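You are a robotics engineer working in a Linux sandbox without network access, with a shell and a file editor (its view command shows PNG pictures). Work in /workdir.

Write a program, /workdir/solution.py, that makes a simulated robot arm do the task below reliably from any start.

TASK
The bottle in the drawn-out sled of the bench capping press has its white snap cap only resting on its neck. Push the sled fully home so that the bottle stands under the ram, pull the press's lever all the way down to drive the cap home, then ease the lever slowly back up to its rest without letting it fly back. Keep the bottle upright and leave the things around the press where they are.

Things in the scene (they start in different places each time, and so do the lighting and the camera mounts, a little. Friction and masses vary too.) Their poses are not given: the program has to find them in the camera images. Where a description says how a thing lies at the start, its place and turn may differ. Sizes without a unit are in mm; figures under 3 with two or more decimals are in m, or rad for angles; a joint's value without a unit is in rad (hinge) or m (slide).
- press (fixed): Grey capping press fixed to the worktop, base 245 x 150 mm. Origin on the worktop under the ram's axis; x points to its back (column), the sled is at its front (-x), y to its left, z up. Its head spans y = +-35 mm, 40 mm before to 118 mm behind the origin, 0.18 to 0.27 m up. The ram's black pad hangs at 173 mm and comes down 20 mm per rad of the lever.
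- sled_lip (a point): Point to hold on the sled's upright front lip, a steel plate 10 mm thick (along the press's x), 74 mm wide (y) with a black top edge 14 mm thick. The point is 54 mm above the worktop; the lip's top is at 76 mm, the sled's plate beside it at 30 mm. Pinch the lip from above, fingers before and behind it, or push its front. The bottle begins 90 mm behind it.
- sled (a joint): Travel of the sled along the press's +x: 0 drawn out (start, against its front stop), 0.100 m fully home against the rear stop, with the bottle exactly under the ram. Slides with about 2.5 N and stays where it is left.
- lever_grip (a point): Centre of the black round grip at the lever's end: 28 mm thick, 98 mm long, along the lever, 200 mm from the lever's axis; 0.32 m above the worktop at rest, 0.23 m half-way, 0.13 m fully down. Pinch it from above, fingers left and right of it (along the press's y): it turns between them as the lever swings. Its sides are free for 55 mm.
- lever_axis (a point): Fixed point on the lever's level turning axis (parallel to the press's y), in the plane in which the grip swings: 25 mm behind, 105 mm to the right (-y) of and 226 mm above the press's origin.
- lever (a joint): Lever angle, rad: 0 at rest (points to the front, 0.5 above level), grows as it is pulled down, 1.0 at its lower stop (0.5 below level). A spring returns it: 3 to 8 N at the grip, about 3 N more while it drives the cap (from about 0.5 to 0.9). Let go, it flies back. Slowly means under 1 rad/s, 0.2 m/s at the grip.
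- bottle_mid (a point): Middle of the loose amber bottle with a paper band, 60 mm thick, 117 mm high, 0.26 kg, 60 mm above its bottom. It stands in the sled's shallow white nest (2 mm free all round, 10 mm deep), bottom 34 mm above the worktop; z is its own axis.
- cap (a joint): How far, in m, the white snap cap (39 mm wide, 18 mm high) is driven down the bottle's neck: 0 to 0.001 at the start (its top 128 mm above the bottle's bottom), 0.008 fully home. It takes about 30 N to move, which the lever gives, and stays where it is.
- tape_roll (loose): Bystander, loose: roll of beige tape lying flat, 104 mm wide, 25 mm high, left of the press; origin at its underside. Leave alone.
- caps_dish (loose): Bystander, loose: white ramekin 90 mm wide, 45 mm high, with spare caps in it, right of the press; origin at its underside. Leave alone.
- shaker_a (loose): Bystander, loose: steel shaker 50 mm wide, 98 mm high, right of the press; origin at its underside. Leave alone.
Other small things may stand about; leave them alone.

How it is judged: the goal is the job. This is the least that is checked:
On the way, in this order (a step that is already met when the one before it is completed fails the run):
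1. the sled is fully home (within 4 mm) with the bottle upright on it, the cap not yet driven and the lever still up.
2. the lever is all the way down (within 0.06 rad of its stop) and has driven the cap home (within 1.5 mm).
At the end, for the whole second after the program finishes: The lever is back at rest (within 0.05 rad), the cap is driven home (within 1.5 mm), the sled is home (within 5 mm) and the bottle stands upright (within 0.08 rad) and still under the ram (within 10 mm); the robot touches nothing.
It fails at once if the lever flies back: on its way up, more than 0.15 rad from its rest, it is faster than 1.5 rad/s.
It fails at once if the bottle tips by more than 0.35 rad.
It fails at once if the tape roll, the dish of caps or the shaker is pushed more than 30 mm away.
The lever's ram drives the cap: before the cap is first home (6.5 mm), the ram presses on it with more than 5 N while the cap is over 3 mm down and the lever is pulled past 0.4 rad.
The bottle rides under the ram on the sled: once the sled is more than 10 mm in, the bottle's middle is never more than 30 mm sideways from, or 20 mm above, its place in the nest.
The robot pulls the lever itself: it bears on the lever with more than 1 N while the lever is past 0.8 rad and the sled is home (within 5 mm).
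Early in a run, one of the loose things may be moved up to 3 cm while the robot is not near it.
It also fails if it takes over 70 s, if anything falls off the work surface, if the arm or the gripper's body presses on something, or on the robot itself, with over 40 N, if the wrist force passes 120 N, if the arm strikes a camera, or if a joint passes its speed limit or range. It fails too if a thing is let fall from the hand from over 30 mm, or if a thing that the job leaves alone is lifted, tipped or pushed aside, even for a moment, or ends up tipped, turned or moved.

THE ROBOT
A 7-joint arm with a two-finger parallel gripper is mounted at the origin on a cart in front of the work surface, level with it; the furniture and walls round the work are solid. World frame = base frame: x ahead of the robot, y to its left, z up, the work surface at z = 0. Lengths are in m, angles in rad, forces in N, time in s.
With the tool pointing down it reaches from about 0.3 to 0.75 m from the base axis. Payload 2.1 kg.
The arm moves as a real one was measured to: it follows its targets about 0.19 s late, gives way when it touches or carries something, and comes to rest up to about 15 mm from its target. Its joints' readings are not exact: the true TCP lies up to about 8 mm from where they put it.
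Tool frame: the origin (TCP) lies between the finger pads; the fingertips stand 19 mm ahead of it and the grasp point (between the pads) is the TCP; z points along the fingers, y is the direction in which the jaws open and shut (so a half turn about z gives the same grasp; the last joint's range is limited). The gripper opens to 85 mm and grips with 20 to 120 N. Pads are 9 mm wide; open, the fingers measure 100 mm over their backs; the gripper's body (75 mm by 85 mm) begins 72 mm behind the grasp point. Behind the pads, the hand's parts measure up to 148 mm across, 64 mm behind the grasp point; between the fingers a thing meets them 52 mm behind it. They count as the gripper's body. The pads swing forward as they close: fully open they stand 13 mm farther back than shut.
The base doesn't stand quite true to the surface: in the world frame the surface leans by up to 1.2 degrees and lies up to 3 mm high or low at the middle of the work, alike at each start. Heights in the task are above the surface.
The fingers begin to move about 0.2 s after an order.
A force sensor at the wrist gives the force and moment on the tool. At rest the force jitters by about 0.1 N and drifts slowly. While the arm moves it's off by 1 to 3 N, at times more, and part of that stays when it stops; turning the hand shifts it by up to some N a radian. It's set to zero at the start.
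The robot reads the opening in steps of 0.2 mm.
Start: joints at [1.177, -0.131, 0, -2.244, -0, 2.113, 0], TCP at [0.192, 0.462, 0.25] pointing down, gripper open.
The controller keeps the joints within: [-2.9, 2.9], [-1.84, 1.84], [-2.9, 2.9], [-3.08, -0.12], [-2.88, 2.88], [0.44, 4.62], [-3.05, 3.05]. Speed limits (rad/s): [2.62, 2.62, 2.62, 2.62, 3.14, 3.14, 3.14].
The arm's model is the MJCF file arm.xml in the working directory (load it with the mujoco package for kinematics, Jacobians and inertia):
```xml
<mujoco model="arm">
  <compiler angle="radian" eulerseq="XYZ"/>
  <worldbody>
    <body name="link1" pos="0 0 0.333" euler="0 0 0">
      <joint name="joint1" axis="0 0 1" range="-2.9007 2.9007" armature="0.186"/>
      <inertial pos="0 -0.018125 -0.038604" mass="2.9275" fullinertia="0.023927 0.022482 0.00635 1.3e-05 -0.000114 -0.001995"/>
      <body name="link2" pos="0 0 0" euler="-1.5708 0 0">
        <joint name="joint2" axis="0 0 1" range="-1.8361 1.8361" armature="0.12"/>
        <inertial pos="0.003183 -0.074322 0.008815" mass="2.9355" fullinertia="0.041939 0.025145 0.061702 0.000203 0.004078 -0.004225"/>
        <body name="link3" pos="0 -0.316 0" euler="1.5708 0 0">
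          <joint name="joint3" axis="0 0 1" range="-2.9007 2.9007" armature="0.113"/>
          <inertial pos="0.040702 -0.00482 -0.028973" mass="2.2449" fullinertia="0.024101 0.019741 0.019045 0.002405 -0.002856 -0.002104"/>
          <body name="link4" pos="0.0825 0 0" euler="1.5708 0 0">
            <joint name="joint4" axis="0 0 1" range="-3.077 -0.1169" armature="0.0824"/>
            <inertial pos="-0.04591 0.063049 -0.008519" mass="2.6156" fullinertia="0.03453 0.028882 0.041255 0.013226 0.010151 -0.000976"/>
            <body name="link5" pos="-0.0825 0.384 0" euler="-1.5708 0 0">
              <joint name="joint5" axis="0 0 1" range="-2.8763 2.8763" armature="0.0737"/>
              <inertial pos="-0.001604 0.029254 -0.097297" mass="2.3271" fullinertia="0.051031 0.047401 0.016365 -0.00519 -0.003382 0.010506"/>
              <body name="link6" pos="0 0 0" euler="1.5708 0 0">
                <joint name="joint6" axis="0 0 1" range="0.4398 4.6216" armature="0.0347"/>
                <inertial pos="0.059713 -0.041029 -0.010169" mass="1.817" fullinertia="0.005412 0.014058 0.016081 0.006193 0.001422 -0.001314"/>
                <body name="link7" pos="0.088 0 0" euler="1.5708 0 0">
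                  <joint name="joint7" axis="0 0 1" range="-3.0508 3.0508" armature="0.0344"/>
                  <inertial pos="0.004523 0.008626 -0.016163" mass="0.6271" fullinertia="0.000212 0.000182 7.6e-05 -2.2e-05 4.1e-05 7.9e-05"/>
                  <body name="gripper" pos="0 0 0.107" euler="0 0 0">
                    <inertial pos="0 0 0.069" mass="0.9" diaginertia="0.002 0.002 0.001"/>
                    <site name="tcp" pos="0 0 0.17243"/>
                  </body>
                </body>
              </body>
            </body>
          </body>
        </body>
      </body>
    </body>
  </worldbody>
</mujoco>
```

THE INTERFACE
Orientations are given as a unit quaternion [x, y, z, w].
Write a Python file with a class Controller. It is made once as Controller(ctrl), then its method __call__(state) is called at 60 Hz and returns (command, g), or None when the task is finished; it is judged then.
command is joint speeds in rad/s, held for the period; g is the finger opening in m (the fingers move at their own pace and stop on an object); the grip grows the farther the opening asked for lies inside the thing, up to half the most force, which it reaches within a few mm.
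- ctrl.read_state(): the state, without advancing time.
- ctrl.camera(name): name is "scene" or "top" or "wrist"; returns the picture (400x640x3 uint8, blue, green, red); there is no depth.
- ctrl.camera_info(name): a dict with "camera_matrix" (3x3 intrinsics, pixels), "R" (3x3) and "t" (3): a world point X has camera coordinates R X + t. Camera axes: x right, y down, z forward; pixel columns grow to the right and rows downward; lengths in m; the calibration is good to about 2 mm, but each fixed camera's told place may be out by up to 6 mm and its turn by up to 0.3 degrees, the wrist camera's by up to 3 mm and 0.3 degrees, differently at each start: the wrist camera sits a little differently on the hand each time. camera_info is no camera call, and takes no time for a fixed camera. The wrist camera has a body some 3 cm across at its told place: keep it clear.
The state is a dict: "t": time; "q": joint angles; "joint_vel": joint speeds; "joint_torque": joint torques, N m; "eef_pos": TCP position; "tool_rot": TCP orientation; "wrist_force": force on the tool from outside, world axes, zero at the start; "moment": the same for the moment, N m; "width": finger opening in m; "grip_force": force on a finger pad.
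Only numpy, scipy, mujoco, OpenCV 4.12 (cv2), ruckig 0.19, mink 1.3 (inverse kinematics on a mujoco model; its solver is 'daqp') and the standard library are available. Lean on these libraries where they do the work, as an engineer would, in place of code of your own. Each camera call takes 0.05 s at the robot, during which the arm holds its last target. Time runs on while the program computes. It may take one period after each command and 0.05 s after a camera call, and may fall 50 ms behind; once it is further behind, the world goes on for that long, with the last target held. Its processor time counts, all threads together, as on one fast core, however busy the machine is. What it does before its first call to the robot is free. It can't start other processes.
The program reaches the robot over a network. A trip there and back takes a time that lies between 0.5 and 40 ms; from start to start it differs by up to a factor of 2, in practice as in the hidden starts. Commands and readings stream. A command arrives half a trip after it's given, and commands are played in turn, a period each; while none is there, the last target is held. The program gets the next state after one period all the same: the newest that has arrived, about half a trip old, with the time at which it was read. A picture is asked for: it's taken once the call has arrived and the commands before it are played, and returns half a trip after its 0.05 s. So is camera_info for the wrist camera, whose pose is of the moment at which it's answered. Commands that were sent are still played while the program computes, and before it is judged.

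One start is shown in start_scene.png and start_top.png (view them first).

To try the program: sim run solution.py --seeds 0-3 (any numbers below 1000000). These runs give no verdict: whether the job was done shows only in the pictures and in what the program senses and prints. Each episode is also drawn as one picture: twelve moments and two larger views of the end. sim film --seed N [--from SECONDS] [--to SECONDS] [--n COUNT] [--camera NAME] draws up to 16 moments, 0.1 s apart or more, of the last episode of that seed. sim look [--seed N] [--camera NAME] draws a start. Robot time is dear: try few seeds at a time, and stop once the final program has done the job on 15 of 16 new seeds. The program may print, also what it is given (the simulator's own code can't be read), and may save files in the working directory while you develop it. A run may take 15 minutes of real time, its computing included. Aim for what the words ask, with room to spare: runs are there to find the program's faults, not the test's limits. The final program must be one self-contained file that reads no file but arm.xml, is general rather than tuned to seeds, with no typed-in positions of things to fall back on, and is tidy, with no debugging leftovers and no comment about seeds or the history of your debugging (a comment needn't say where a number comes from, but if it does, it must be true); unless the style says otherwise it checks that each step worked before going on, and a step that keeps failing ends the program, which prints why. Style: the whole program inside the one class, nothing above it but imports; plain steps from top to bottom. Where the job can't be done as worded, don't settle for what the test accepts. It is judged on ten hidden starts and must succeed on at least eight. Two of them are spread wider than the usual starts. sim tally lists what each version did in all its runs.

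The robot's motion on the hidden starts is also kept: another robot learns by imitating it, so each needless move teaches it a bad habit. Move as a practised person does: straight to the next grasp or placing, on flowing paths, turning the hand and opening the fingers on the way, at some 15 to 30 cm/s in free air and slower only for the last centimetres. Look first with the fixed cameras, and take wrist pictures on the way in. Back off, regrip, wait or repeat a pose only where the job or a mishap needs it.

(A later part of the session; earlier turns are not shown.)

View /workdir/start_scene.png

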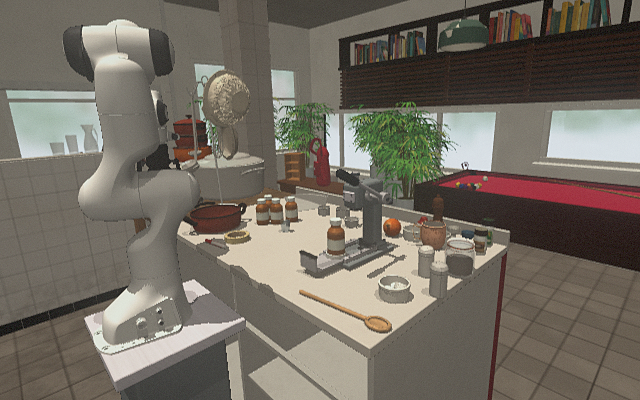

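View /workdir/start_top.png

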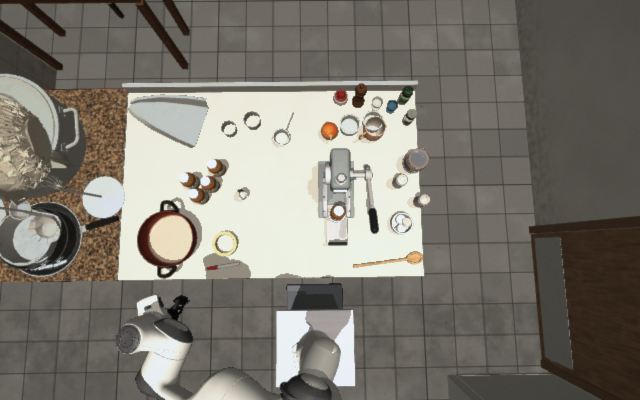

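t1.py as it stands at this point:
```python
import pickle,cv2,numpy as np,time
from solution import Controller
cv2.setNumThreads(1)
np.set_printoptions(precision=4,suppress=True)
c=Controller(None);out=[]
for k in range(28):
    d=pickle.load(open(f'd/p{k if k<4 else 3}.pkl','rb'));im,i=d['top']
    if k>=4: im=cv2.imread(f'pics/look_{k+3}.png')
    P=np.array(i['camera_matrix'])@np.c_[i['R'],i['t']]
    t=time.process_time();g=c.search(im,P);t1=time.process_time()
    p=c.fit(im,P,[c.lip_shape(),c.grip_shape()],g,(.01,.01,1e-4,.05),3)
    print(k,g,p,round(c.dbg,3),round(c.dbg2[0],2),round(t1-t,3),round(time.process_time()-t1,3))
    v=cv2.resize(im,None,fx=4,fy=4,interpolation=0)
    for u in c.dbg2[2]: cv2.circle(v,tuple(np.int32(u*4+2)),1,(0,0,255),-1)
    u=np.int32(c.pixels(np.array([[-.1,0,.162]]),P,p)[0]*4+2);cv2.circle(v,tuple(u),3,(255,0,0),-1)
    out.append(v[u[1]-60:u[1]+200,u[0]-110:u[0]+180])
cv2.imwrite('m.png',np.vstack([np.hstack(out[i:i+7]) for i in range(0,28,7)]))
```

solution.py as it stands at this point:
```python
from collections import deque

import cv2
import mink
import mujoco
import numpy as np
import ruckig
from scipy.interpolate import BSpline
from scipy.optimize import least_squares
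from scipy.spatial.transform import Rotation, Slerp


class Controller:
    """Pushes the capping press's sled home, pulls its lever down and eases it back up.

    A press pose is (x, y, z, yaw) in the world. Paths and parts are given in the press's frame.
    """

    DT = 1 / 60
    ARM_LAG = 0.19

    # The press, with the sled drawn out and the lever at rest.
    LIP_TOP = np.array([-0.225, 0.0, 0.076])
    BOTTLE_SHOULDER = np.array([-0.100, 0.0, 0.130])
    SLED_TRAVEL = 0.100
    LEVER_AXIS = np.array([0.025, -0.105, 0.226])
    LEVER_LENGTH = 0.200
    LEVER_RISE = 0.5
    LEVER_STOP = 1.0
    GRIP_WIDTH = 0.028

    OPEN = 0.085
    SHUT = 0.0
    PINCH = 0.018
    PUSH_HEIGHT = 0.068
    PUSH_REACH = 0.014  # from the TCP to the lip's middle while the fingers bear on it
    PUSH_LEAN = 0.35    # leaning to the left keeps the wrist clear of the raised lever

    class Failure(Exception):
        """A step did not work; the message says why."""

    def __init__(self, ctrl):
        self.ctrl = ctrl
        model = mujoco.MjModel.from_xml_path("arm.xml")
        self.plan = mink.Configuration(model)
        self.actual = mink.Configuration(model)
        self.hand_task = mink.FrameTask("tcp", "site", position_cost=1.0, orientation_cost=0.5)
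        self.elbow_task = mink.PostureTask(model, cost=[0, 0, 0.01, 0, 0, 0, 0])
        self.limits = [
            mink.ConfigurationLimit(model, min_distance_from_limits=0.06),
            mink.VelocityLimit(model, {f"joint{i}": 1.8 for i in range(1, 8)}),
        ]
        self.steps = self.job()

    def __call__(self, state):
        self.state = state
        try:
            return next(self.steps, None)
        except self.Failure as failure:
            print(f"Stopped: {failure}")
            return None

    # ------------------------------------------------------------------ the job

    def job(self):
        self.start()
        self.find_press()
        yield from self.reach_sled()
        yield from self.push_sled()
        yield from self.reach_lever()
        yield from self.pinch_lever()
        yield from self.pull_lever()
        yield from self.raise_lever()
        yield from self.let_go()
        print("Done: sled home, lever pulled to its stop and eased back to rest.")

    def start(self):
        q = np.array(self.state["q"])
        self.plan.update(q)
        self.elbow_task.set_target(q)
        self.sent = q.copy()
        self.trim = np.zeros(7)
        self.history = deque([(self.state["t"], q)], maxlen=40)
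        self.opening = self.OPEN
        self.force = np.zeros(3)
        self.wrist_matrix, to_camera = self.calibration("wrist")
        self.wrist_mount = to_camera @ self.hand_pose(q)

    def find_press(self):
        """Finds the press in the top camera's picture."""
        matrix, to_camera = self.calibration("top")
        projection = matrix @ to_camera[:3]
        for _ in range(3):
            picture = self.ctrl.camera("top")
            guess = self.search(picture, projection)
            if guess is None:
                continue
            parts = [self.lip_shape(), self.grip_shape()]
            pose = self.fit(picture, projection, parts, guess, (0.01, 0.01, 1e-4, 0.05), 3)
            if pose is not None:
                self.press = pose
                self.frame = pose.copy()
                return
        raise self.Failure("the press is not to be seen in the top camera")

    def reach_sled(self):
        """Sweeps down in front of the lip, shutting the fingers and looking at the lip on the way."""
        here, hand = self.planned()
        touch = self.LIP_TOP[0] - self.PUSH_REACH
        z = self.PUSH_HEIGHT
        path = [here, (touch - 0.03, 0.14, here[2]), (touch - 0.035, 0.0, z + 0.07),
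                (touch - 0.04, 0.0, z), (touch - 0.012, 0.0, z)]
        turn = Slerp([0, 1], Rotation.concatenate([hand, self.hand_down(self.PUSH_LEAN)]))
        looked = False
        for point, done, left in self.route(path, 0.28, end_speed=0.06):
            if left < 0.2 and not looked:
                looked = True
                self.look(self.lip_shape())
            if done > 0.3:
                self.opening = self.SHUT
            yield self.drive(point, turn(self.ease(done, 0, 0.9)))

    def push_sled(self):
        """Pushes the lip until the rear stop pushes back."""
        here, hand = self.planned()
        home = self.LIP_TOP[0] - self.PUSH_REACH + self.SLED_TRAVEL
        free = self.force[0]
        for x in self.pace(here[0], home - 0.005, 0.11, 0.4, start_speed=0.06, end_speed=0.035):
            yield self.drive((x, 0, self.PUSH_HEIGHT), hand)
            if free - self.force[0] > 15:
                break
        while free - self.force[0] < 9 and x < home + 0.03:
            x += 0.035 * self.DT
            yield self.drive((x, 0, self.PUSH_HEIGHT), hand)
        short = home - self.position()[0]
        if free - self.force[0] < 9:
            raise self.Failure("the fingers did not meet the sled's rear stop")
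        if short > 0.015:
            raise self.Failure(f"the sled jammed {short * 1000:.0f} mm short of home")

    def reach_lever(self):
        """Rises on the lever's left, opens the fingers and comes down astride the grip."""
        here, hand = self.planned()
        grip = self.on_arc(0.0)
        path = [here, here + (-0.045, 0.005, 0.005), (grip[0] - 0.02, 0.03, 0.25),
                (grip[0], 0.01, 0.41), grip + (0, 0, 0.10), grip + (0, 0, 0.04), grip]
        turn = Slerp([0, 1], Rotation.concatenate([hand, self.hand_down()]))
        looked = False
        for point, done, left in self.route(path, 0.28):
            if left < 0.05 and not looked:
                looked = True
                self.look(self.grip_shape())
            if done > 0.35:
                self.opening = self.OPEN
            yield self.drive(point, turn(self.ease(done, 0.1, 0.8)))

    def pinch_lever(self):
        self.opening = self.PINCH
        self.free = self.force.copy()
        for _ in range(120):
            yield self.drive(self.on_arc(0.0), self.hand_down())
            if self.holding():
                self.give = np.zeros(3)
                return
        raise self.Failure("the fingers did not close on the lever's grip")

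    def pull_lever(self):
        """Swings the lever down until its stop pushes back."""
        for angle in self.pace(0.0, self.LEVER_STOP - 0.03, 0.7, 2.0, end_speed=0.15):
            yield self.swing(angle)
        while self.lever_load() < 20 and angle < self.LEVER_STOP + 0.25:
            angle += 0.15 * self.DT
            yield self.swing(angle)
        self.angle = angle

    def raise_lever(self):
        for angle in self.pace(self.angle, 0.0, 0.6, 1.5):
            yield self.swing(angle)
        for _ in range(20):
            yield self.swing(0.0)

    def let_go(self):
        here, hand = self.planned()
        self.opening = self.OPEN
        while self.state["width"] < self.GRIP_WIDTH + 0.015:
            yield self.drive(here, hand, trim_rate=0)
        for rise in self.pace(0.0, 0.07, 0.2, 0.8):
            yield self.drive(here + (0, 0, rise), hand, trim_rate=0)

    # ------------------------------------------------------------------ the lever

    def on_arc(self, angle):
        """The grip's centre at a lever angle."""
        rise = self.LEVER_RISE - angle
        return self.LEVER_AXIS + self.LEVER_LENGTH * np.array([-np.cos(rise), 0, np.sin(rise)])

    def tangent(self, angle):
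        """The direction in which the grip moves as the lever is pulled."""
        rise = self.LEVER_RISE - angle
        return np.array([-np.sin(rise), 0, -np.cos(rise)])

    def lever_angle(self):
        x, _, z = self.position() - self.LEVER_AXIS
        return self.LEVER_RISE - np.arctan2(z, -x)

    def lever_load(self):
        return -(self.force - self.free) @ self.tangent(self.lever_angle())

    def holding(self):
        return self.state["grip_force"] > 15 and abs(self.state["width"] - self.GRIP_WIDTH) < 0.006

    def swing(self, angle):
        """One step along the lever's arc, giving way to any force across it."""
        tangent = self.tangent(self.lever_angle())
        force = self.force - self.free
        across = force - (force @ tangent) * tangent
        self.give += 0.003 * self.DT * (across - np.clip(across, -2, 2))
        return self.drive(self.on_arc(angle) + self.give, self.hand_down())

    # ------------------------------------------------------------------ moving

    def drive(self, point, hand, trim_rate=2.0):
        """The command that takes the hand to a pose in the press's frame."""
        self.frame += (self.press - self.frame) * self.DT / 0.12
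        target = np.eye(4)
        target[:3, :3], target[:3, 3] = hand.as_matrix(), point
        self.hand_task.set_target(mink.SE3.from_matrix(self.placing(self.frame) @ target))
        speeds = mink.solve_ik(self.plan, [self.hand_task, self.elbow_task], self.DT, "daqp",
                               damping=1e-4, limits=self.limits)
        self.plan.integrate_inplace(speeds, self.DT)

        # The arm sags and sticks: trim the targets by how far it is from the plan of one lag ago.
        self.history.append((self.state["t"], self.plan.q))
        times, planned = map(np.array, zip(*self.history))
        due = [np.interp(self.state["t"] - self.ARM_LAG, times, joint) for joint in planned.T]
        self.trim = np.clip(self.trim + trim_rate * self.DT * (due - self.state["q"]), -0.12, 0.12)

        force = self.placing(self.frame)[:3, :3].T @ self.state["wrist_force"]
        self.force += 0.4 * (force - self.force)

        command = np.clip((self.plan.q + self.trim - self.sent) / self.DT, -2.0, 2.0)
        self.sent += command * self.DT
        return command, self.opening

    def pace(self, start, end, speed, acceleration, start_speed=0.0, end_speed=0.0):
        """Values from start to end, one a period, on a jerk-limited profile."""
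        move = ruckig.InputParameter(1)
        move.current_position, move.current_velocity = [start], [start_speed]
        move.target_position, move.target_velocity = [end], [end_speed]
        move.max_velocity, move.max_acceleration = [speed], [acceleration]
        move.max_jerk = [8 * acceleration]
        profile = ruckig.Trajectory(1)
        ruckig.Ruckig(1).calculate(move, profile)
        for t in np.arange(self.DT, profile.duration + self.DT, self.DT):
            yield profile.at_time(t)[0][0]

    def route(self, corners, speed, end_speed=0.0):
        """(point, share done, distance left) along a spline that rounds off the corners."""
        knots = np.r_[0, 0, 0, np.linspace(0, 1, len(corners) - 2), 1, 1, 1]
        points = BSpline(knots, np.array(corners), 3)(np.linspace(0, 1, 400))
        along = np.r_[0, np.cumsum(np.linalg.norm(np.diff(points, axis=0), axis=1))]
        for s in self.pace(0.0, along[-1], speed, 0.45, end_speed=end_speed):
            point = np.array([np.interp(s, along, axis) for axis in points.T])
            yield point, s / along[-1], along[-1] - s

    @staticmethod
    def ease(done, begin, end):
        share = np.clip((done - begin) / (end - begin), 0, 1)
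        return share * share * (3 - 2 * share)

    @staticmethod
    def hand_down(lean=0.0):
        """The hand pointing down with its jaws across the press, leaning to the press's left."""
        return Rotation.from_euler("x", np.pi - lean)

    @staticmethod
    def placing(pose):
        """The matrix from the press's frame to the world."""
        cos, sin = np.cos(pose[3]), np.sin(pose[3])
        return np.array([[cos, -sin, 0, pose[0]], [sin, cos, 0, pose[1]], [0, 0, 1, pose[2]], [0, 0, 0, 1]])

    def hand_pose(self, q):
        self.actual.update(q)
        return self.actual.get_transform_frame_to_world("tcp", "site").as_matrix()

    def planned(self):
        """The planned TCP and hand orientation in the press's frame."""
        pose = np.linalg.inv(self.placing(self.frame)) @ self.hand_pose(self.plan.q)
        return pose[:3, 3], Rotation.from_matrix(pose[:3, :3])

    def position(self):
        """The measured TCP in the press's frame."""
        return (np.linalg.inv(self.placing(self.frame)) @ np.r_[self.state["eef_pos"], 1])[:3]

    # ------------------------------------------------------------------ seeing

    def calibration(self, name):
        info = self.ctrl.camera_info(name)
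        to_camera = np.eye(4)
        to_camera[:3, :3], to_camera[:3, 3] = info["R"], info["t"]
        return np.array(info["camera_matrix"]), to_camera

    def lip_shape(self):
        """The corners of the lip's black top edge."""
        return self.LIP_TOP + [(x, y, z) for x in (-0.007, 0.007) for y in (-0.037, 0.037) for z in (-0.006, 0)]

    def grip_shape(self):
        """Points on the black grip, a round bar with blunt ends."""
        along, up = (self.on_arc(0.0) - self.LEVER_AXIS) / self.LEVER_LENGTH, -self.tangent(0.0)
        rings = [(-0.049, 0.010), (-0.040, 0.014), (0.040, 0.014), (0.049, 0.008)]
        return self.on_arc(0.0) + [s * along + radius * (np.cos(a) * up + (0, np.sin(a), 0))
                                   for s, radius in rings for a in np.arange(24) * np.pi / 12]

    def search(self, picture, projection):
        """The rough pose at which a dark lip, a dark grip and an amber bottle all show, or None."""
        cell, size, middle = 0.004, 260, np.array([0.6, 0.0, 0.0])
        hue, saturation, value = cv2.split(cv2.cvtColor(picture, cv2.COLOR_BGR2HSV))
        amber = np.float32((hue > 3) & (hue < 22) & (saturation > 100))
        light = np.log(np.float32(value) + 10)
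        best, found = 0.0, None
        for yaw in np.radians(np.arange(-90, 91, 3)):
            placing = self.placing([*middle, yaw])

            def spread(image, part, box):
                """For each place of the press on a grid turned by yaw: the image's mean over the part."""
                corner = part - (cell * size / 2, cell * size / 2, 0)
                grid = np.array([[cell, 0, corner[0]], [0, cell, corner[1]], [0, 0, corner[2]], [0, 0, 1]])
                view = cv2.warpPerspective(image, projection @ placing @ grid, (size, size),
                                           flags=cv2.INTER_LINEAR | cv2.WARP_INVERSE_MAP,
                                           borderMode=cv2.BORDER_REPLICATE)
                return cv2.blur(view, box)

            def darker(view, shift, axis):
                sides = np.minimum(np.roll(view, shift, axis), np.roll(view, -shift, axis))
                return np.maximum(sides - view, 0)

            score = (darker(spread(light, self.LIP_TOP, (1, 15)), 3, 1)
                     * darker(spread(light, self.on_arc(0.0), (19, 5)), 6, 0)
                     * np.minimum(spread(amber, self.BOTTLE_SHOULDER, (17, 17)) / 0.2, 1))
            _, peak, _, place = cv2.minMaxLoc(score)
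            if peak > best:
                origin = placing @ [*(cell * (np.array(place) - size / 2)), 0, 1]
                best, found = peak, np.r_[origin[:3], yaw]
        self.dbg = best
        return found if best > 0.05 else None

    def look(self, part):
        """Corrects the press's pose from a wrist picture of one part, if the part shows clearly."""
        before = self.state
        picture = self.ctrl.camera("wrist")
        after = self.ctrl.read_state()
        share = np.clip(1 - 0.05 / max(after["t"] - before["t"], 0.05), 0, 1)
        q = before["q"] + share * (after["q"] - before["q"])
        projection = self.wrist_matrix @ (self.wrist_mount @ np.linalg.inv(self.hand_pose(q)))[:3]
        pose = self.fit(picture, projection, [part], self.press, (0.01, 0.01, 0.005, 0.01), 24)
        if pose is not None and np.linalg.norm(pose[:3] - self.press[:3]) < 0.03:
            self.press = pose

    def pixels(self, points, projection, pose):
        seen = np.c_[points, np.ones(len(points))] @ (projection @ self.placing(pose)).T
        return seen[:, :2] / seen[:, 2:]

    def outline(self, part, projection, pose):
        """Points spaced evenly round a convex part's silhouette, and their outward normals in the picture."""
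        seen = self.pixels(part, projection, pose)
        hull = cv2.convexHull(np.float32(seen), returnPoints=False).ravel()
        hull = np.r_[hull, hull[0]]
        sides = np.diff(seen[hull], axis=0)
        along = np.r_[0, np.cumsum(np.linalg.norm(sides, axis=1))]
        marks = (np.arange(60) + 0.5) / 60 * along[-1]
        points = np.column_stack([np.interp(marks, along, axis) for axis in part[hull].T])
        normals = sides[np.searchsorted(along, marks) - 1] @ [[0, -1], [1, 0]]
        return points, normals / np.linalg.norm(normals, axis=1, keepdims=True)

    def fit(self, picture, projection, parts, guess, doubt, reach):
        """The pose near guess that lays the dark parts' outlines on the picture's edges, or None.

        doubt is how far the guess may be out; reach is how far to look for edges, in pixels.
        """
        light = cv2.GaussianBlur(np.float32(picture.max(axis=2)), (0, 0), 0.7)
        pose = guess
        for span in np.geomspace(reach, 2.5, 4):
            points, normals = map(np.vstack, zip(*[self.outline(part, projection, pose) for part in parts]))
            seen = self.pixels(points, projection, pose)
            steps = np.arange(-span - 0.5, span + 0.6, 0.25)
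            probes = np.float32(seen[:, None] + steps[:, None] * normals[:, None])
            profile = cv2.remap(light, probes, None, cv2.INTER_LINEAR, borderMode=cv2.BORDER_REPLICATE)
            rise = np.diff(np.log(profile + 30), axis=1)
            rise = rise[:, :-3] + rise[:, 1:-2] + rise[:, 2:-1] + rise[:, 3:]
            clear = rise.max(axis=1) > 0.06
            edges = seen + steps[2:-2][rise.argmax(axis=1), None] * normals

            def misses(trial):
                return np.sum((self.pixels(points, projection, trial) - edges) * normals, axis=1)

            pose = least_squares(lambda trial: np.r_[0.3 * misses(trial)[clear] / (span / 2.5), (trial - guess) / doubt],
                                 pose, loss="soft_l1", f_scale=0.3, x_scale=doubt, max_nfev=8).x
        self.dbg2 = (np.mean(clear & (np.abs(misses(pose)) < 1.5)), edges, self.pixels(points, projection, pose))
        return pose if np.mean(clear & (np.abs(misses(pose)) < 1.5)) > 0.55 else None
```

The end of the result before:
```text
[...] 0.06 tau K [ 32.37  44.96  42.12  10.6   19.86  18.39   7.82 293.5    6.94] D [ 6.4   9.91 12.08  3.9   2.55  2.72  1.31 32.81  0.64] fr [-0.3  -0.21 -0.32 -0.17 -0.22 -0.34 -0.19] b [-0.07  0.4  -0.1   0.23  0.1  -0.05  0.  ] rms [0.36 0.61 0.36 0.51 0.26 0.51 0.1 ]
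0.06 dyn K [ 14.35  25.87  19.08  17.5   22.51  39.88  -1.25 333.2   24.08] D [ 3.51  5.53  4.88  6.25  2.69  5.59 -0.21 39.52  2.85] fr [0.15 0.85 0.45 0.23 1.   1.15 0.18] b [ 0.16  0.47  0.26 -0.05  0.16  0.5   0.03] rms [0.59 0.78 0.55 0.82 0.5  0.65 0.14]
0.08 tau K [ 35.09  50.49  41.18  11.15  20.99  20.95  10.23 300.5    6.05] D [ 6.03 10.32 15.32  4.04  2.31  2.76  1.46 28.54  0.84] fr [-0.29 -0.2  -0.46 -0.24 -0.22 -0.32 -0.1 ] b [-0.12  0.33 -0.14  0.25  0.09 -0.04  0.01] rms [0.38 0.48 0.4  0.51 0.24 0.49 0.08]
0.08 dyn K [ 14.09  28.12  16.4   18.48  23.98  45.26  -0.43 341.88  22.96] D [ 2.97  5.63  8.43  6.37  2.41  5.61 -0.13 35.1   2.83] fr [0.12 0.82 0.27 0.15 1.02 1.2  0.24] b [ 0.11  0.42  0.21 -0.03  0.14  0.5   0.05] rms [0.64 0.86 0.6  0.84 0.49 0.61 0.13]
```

```bash
cd /workdir; cat > plant.py <<'E'
import numpy as np,mujoco
class Plant:
    def __init__(s,q,p):
        s.m=mujoco.MjModel.from_xml_path('arm.xml');s.m.opt.gravity[:]=0;s.m.opt.timestep=1/300;s.m.opt.integrator=3
        s.m.dof_frictionloss[:]=abs(p[:7]);s.m.dof_solimp[:,:2]=[.99,.999];s.d=mujoco.MjData(s.m);s.d.qpos[:]=q;s.p=p;s.f=np.array(q);s.J=np.zeros((6,7))
        s.Kq=np.array([40,30,50,25,35,25,10.])*p[7];s.Kx=np.array([400*p[8]]*3+[15*p[9]]*3);s.m.dof_damping[:]=np.array([4,6,5,5,3,2,1.])*p[10];s.Dx=np.array([37]*3+[2.]*3)*p[11];mujoco.mj_forward(s.m,s.d)
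    def step(s,target,w=np.zeros(6)):
        for _ in range(5):
            s.f+=(target-s.f)/300/s.p[12];J=s.J;mujoco.mj_jacSite(s.m,s.d,J[:3],J[3:],0);e=s.f-s.d.qpos
            s.d.qfrc_applied[:]=s.Kq*e+J.T@(s.Kx*(J@e)-s.Dx*(J@s.d.qvel)+w)+s.p[13:20];mujoco.mj_step(s.m,s.d)
        return s.d.qpos.copy()
if __name__=='__main__':
    import pickle
    from scipy.optimize import least_squares
    np.set_printoptions(precision=3,suppress=True,linewidth=200)
    L=pickle.load(open('d/r0.pkl','rb'))['rows'];g=lambda k:np.array([r[k] for r in L])
    t,q,sent,F,M=map(g,('t','q','sent','wrist_force','moment'));t[0]=t[1]-1/60
    T=np.arange(t[0],t[-1],1/60);ix=np.searchsorted(t,T+1e-3)-1;Q=np.column_stack([np.interp(T,t,x) for x in q.T])
    W=np.c_[F,M][ix]*(((T>3.6)&(T<6))|((T>8.4)&(T<13.3)))[:,None]
    def res(p):
        P=Plant(q[0],p);return (np.array([P.step(sent[ix[max(i-2,0)]],W[i]) for i in range(len(T)-1)])-Q[1:]).ravel()
    p0=np.r_[[.5]*7,1,1,1,1,1,.03,np.zeros(7)]
    r=least_squares(res,p0,diff_step=None,max_nfev=25,jac=lambda p:np.array([(res(p+np.eye(20)[i]*(.002 if i==12 else .02))-r0)/(.002 if i==12 else .02) for r0 in [res(p)] for i in range(20)]).T)
    print(r.x,res(p0).reshape(-1,7).std(0),r.fun.reshape(-1,7).std(0)*1e3);np.save('plant.npy',r.x)
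E
time python plant.py
```

```text
[ 1.267  1.002  0.884  1.203  1.528  1.01   0.51   1.499  0.939  1.518  1.39   0.788  0.072  0.189  0.486  0.212 -0.322  0.081  0.36  -0.036] [0.014 0.016 0.004 0.016 0.017 0.022 0.008] [3.823 5.1   3.213 4.094 2.05  4.942 3.054]

real	0m13.015s
user	0m15.321s
sys	0m0.096s
```

```bash
cd /workdir; cat > t3.py <<'E'
import pickle,numpy as np,itertools
from solution import Controller
from plant import Plant
np.set_printoptions(precision=1,suppress=True,linewidth=200)
d=pickle.load(open('d/p0.pkl','rb'));pp=np.load('plant.npy')
class C:
    def camera_info(s,n): return d[n][1]
plans=[]
for x,y,yaw in [(.64,.08,.6),(.68,.04,-.4),(.65,-.15,0)]:
    c=Controller(C());c.state=dict(d['st']);c.start();c.press=np.array([x,y,0,yaw]);c.frame=c.press.copy();c.look=lambda p:0
    def push():
        h,R=c.planned()
        for x in c.pace(h[0],-.139,.11,.4,.06,.0): yield c.drive((x,0,c.PUSH_HEIGHT),R)
    def hold():
        for a in range(45): yield c.drive(c.on_arc(0),c.hand_down())
    Q=[];ph=[]
    for k,g in enumerate((c.reach_sled(),push(),c.reach_lever(),hold())):
        for _ in g: Q.append(c.plan.q);ph.append(k)
    plans.append((np.array(Q),np.array(ph),np.array([c.hand_pose(q)[:3,3] for q in Q])))
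def run(kp,ki,ff,lag,lead=0):
    o=[]
    for Q,ph,X in plans:
        P=Plant(Q[0],pp);H=[Q[0]]*3;S=[Q[0]]*2;I=np.zeros(7);V=np.gradient(Q,axis=0)*60;A=[]
        for i in range(len(Q)):
            e=Q[max(i-lag-1,0)]-H[-2];I+=ki*e/60
            S.append(Q[i]+kp*e+I+ff*np.array([.6,.6,.6,.8,1.2,1.2,1])*np.tanh(V[i]/.05));H.append(P.step(S[-3]));A.append(c.hand_pose(H[-1])[:3,3])
        A=np.array(A);E=np.linalg.norm(A[:,None]-X[None],axis=2).min(1)*1e3
        o.append([E[ph==k].max() for k in range(4)]+[np.linalg.norm(A[-20]-X[-1])*1e3,np.linalg.norm(A[-1]-X[-1])*1e3])
    return np.max(o,0)
for a in [(0,2,0,11),(0,0,0,11)]+list(itertools.product((0,.7,1.3),(0,1),(0,.007,.012),(10,13))): print(a,run(*a))
E
python t3.py
```

```text
(0, 2, 0, 11) [15.7 18.7 28.1 21.7  5.3  3.6]
(0, 0, 0, 11) [11.4  5.7 12.7  3.3  3.3  3.3]
(0, 0, 0, 10) [11.4  5.7 12.7  3.3  3.3  3.3]
(0, 0, 0, 13) [11.4  5.7 12.7  3.3  3.3  3.3]
(0, 0, 0.007, 10) [11.5  4.7 11.7  4.4  3.5  3.5]
(0, 0, 0.007, 13) [11.5  4.7 11.7  4.4  3.5  3.5]
(0, 0, 0.012, 10) [11.6  4.9 10.9  5.9  4.1  4. ]
(0, 0, 0.012, 13) [11.6  4.9 10.9  5.9  4.1  4. ]
(0, 1, 0, 10) [18.4 13.9 28.9 10.   7.   4. ]
(0, 1, 0, 13) [11.3  9.7 16.7  7.8  5.6  3.3]
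(0, 1, 0.007, 10) [15.6 12.  26.3 10.5  6.9  4.2]
(0, 1, 0.007, 13) [10.4  8.2 14.3  8.4  5.4  3.2]
(0, 1, 0.012, 10) [14.8 11.7 24.3 11.4  7.3  4.5]
(0, 1, 0.012, 13) [10.6  7.8 13.5  9.5  5.6  3.3]
(0.7, 0, 0, 10) [ 7.6  6.  10.2  3.6  2.2  2.1]
(0.7, 0, 0, 13) [7.5 5.  9.2 3.2 1.9 1.6]
(0.7, 0, 0.007, 10) [ 7.9  5.2 10.2  4.2  1.7  1.7]
(0.7, 0, 0.007, 13) [ 7.7  4.6 10.   3.4  2.   1.9]
(0.7, 0, 0.012, 10) [ 8.3  4.5 10.2  4.7  1.3  1.3]
(0.7, 0, 0.012, 13) [ 8.1  5.2 10.4  3.8  1.7  1.4]
(0.7, 1, 0, 10) [12.5 10.8 16.   4.6  3.3  2.8]
(0.7, 1, 0, 13) [8.6 7.4 9.5 4.7 3.7 2.8]
(0.7, 1, 0.007, 10) [10.3  9.  14.8  4.8  3.8  2.5]
(0.7, 1, 0.007, 13) [ 7.4  6.5 10.1  4.9  3.6  2.5]
(0.7, 1, 0.012, 10) [10.   8.2 14.4  5.   4.1  2.7]
(0.7, 1, 0.012, 13) [ 7.7  6.1 10.7  5.1  3.9  2.6]
(1.3, 0, 0, 10) [ 7.5  5.5 10.8  4.1  1.1  1.3]
(1.3, 0, 0, 13) [6.  5.2 8.7 3.5 1.7 1.6]
(1.3, 0, 0.007, 10) [ 6.6  5.5 11.1  4.   1.2  1.2]
(1.3, 0, 0.007, 13) [6.5 5.4 9.4 2.9 1.7 1.5]
(1.3, 0, 0.012, 10) [ 7.1  6.  11.3  4.8  1.7  1.6]
(1.3, 0, 0.012, 13) [ 7.2  5.8 10.2  2.9  1.8  1.7]
(1.3, 1, 0, 10) [10.6  7.9 14.2  5.   1.9  1.4]
(1.3, 1, 0, 13) [8.2 6.3 9.2 5.3 2.4 2.2]
(1.3, 1, 0.007, 10) [ 8.7  7.4 13.3  4.8  2.4  2. ]
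(1.3, 1, 0.007, 13) [ 7.3  7.  10.1  4.3  2.4  2.2]
(1.3, 1, 0.012, 10) [ 8.   7.5 13.   5.3  2.4  2.2]
(1.3, 1, 0.012, 13) [ 7.1  7.1 10.8  4.2  2.4  2.1]
```

```bash
cd /workdir; python - <<'E'
s=open('solution.py').read()
def between(a,b,new):
    global s
    i=s.index(a);j=s.index(b,i) if b else len(s);s=s[:i]+new+s[j:]
between('    def reach_sled','    # ------------------------------------------------------------------ moving','''    def reach_sled(self):
        """Sweeps down in front of the lip, shutting the fingers and looking at the lip on the way."""
        here, hand = self.planned()
        x, z = self.LIP_TOP[0] - self.PUSH_REACH, self.PUSH_HEIGHT
        path = [here, (x - 0.04, 0.14, here[2]), (x - 0.04, 0, z + 0.07), (x - 0.045, 0, z), (x - 0.012, 0, z)]
        turn = Slerp([0, 1], Rotation.concatenate([hand, self.hand_down(self.PUSH_LEAN)]))
        looks = [0.19, 0.14]
        for point, done, left in self.route(path, 0.28, end_speed=0.07):
            if looks and left < looks[0]:
                looks = [] if self.look(self.lip_shape()) else looks[1:]
            if done > 0.3:
                self.opening = self.SHUT
            yield self.drive(point, turn(self.ease(done, 0, 0.9)))

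    def push_sled(self):
        """Pushes the lip until the rear stop pushes back."""
        here, hand = self.planned()
        home = self.LIP_TOP[0] - self.PUSH_REACH + self.SLED_TRAVEL
        free = self.force[0]
        stroke = self.pace(here[0], home + 0.005, 0.12, 0.4, start_speed=0.07, end_speed=0.04)
        for x in chain(stroke, np.arange(home + 0.005, home + 0.045, 0.04 * self.DT)):
            yield self.drive((x, 0, self.PUSH_HEIGHT), hand)
            if free - self.force[0] > 7.5 and self.speed < 0.008:
                break
        else:
            raise self.Failure("the fingers did not meet the sled's rear stop")
        self.pushed_to = self.state["eef_pos"]
        self.check_sled(0.025)

    def reach_lever(self):
        """Rises on the lever's left, opens the fingers and comes down astride the grip."""
        here, hand = self.planned()
        grip = self.on_arc(0.0)
        path = [here, here + (-0.065, 0, 0), (grip[0] - 0.025, 0.035, 0.22), (grip[0], 0.02, 0.41),
                grip + (0, 0, 0.10), grip + (0, 0, 0.04), grip]
        turn = Slerp([0, 1], Rotation.concatenate([hand, self.hand_down()]))
        looks, seen = [0.05, 0.025, 0.002], False
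        for point, done, left in self.route(path, 0.28):
            if looks and not seen and left < looks[0]:
                looks, seen = looks[1:], self.look(self.grip_shape())
            if done > 0.4:
                self.opening = self.OPEN
            yield self.drive(point, turn(self.ease(done, 0.15, 0.8)))
        if seen:
            self.check_sled(0.012)

    def pinch_lever(self):
        self.opening = self.PINCH
        self.free = self.force.copy()
        for _ in self.ticks(2.0):
            yield self.drive(self.on_arc(0.0), self.hand_down())
            if self.holding():
                self.rest = self.lever_angle()
                return
        raise self.Failure("the fingers did not close on the lever's grip")

    def pull_lever(self):
        """Swings the lever down until the hand stalls and the load climbs well above the working load."""
        stroke = self.pace(0.0, self.LEVER_STOP + 0.03, 0.7, 2.0, end_speed=0.2)
        working = 0.0
        for self.angle in chain(stroke, self.LEVER_STOP + np.arange(0.03, 0.3, 0.2 * self.DT)):
            yield self.drive(self.on_arc(self.angle), self.hand_down())
            pulled, load = self.lever_angle() - self.rest, self.lever_load()
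            if pulled < 0.85:
                working = load
            if load > 35 or (load > working + 5 and self.speed < 0.006):
                break
        # Whatever came of the pull, the lever must be eased back before the program may stop.
        self.pulled = pulled if load > working + 3 else None

    def raise_lever(self):
        for angle in self.pace(self.angle, -0.01, 0.65, 2.0):
            yield self.drive(self.on_arc(angle), self.hand_down())
        for _ in self.ticks(1.0):
            if self.lever_angle() - self.rest < 0.02 or self.lever_load() < -3:
                return
            angle -= 0.1 * self.DT
            yield self.drive(self.on_arc(angle), self.hand_down())
        raise self.Failure("the lever did not come back to its rest")

    def let_go(self):
        """Opens the fingers and lifts them clear of the grip."""
        here, hand = self.planned()
        self.opening = self.OPEN
        for _ in self.ticks(1.5):
            yield self.drive(here, hand)
            if self.state["width"] > self.GRIP_WIDTH + 0.004:
                break
        else:
            raise self.Failure("the fingers did not open")
        for rise in self.pace(0.0, 0.06, 0.2, 0.8):
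            yield self.drive(here + (0, 0, rise), hand)

    def check_sled(self, tolerance):
        """Compares the place where the push ended with the sled's home."""
        short = self.LIP_TOP[0] - self.PUSH_REACH + self.SLED_TRAVEL - self.in_press(self.pushed_to)[0]
        print('short', short)
        if abs(short) > tolerance:
            raise self.Failure(f"the push ended {short * 1000:.0f} mm before the sled's home")

    def check_pull(self):
        if self.pulled is None:
            raise self.Failure("the hand did not feel the lever's lower stop")
        if self.pulled < self.LEVER_STOP - 0.08:
            raise self.Failure(f"the lever jammed at {self.pulled:.2f} rad")

    # ------------------------------------------------------------------ the lever

    def on_arc(self, angle):
        """The grip's centre at a lever angle."""
        rise = self.LEVER_RISE - angle
        return self.LEVER_AXIS + self.LEVER_LENGTH * np.array([-np.cos(rise), 0, np.sin(rise)])

    def tangent(self, angle):
        """The direction in which the grip moves as the lever is pulled."""
        rise = self.LEVER_RISE - angle
        return np.array([-np.sin(rise), 0, -np.cos(rise)])

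    def lever_angle(self):
        x, _, z = self.in_press(self.state["eef_pos"]) - self.LEVER_AXIS
        return self.LEVER_RISE - np.arctan2(z, -x)

    def lever_load(self):
        return -(self.force - self.free) @ self.tangent(self.lever_angle())

    def holding(self):
        return self.state["grip_force"] > 15 and abs(self.state["width"] - self.GRIP_WIDTH) < 0.006

''')
s=s.replace('''        yield from self.let_go()
''','''        yield from self.let_go()
        self.check_pull()
''')
s=s.replace('from collections import deque\n','from collections import deque\nfrom itertools import chain\n')
s=s.replace('hand, trim_rate=2.0):','hand):').replace('ARM_LAG = 0.19','ARM_LAG = 0.2').replace('PUSH_REACH = 0.014','PUSH_REACH = 0.012')
between('        self.trim = np.clip(self.trim','        command = np.clip','''        self.trim += 0.25 * (np.clip(due - self.state["q"], -0.06, 0.06) - self.trim)

''')
s=s.replace('''        self.state = state
        try:''','''        self.state = state
        try:''')
s=s.replace('''        self.frame += (self.press - self.frame) * self.DT / 0.12
''','''        self.frame += (self.press - self.frame) * self.DT / 0.12
        self.sense()
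''')
s=s.replace('''    def pace(self''','''    def sense(self):
        """Updates the smoothed wrist force, in the press's frame, and the TCP's recent speed."""
        force = self.placing(self.frame)[:3, :3].T @ self.state["wrist_force"]
        self.force += 0.4 * (force - self.force)
        self.track.append(self.state["eef_pos"])
        self.speed = np.linalg.norm(self.track[-1] - self.track[0]) / (self.track.maxlen * self.DT)

    def ticks(self, seconds):
        return range(round(seconds / self.DT))

    def pace(self''',1)
s=s.replace('''        self.force = np.zeros(3)
''','''        self.force = np.zeros(3)
        self.track = deque(maxlen=8)
''')
between('    def position(self)','    # ------------------------------------------------------------------ seeing','''    def in_press(self, point):
        return (np.linalg.inv(self.placing(self.press)) @ np.r_[point, 1])[:3]

''')
between('        pose = self.fit(picture, projection, [part]','    def pixels','''        pose = self.fit(picture, projection, [part], self.press, (0.01, 0.01, 0.005, 0.01), 0.028)
        if pose is not None:
            self.press = pose
        return pose is not None

''')
s=s.replace('''"""Corrects the press's pose from a wrist picture of one part, if the part shows clearly."""''','''"""Corrects the press's pose from a wrist picture of one part; False if it doesn't show clearly."""''')
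s=s.replace("(0.01, 0.01, 1e-4, 0.05), 3)","(0.01, 0.01, 1e-4, 0.05), 0.008)")
between('    def outline',None,'''    def outline(self, part, projection, pose):
        """Points spaced evenly round a convex part's silhouette, and their outward normals in the picture."""
        seen = self.pixels(part, projection, pose)
        hull = cv2.convexHull(np.float32(seen), returnPoints=False).ravel()
        hull = np.r_[hull, hull[0]]
        sides = np.diff(seen[hull], axis=0)
        along = np.r_[0, np.cumsum(np.linalg.norm(sides, axis=1))]
        marks = (np.arange(60) + 0.5) / 60 * along[-1]
        points = np.column_stack([np.interp(marks, along, axis) for axis in part[hull].T])
        normals = sides[np.searchsorted(along, marks) - 1] @ [[0, -1], [1, 0]]
        return points, normals / np.linalg.norm(normals, axis=1, keepdims=True)

    def fit(self, picture, projection, parts, guess, doubt, reach):
        """The pose near guess that lays the dark parts' outlines on the picture's edges, or None.

        doubt is the likely error of each of guess's values; reach is how far off the parts may lie, in m.
        """
        light = np.log(cv2.GaussianBlur(np.float32(picture.max(axis=2)), (0, 0), 0.7) + 30)

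        def sample(places):
            return cv2.remap(light, np.float32(places), None, cv2.INTER_LINEAR, borderMode=cv2.BORDER_REPLICATE)

        def outlines(pose):
            points, normals = map(np.vstack, zip(*[self.outline(part, projection, pose) for part in parts]))
            return points, normals, self.pixels(points, projection, pose)

        # Slide the outlines as a whole first: single edges are easily mistaken for those of shadows.
        points, normals, seen = outlines(guess)
        radius = np.ptp(self.pixels(points[0] + [(0, 0, 0), (0, reach, 0)], projection, guess), axis=0)
        radius = round(np.linalg.norm(radius))
        shifts = np.mgrid[-radius:radius + 1:1.5, -radius:radius + 1:1.5].reshape(2, -1).T
        slid = shifts[:, None] + seen
        contrast = np.clip(sample(slid + 2 * normals) - sample(slid - 2 * normals), -0.5, 0.5)
        seen = slid[contrast.sum(axis=1).argmax()]

        # Then move each point to the strongest edge near it and solve for the pose.
        pose = guess
        for span in (4.0, 3.0, 2.0):
            steps = np.arange(-span - 0.5, span + 0.6, 0.25)
            profile = sample(seen[:, None] + steps[:, None] * normals[:, None])
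            rise = profile[:, 4:] - profile[:, :-4]
            clear = rise.max(axis=1) > 0.05
            edges = seen + steps[2:-2][rise.argmax(axis=1), None] * normals

            def misses(trial):
                return np.sum((self.pixels(points, projection, trial) - edges) * normals, axis=1)[clear]

            pose = least_squares(lambda trial: np.r_[0.4 * misses(trial), (trial - guess) / doubt], pose,
                                 loss="soft_l1", f_scale=0.4, x_scale=doubt, max_nfev=15).x
            matched = np.sum(np.abs(misses(pose)) < 1.2) / len(points)
            points, normals, seen = outlines(pose)
        self.dbg2 = (matched, edges, seen)
        return pose if matched > 0.55 else None
''')
s=s.replace("rings = [(-0.049, 0.010), (-0.040, 0.014), (0.040, 0.014), (0.049, 0.008)]","rings = [(-0.049, 0.010), (-0.043, 0.014)]\n        rings += [(0.035 + 0.014 * np.sin(a), 0.014 * np.cos(a)) for a in np.linspace(0, 1.4, 6)]")
open('solution.py','w').write(s)
w=open('wrap.txt').read().replace("s.position()","s.in_press(st['eef_pos'])").replace("'cpu %.3f'","'m %.2f'%s.dbg2[0],'cpu %.3f'").replace("print('log',k)","print('log',k,'pulled',getattr(s,'pulled',0),'rest',getattr(s,'rest',0))")
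open('wrap.txt','w').write(w)
E
sed -i 's/(.01,.01,1e-4,.05),3)/(.01,.01,1e-4,.05),.008)/' t1.py; python t1.py | cut -c1-120|head -8
cat > t4.py <<'E'
import pickle,sys,cv2,numpy as np,time
from solution import Controller
np.set_printoptions(precision=4,suppress=True)
c=Controller(None);out=[]
for k in sys.argv[1:]:
  L=pickle.load(open(f'd/r{k}.pkl','rb'))
  for pic,P,parts,g,a,r,t in L['fits'][1:]:
    part=c.lip_shape() if len(parts[0])==8 else c.grip_shape();t=time.process_time()
    r=c.fit(pic,P,[part],g,a[0],.028);print(k,g,r,c.dbg2[0],round(time.process_time()-t,3))
    m=np.int32(c.dbg2[2].mean(0));o=np.clip(m-(60,60),0,(520,280))
    v=cv2.resize(np.uint8(255*(pic[o[1]:o[1]+120,o[0]:o[0]+120]/255)**.6),None,fx=4,fy=4,interpolation=0)
    for u in c.dbg2[2]: cv2.circle(v,tuple(np.int32((u-o)*4+2)),1,(0,0,255),-1)
    out.append(v)
while len(out)%4: out.append(out[0]*0)
cv2.imwrite('m.png',np.vstack([np.hstack(out[i:i+4]) for i in range(0,len(out),4)]))
E
python t4.py 0
```

View /workdir/m.png

```text
0 [0.6628 0.1278 0.     0.2094] [ 0.6619  0.1269 -0.      0.2043] 1.936 0.86 0.29 0.025
1 [0.6233 0.2363 0.     0.4712] [ 0.6215  0.2393 -0.      0.5044] 2.053 0.88 0.273 0.026
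2 [0.6333 0.0835 0.     0.6283] [ 0.6371  0.0774 -0.      0.5928] 1.326 0.87 0.27 0.025
3 [ 0.679   0.0382  0.     -0.3665] [ 0.6764  0.0384 -0.     -0.371 ] 1.907 0.91 0.273 0.025
4 [ 0.6491 -0.0175  0.     -0.4189] [ 0.6532 -0.0139  0.     -0.4001] 1.994 0.85 0.271 0.025
5 [ 0.6563  0.0383  0.     -0.1047] [ 0.6567  0.0363 -0.     -0.1312] 2.236 0.79 0.258 0.023
6 [ 0.6551 -0.0264  0.      0.1047] [ 0.6554 -0.0278  0.      0.0901] 0.26 0.98 0.208 0.015
7 [ 0.6287  0.1054  0.     -0.6807] [ 0.6306  0.109   0.     -0.6543] 2.505 0.83 0.138 0.015
0 [ 0.6363  0.0786 -0.      0.6018] [0.6499 0.0853 0.0011 0.6022] 0.8 0.019
0 [0.6332 0.0867 0.0006 0.6026] [ 0.6442  0.0766 -0.0022  0.599 ] 0.9 0.018
```

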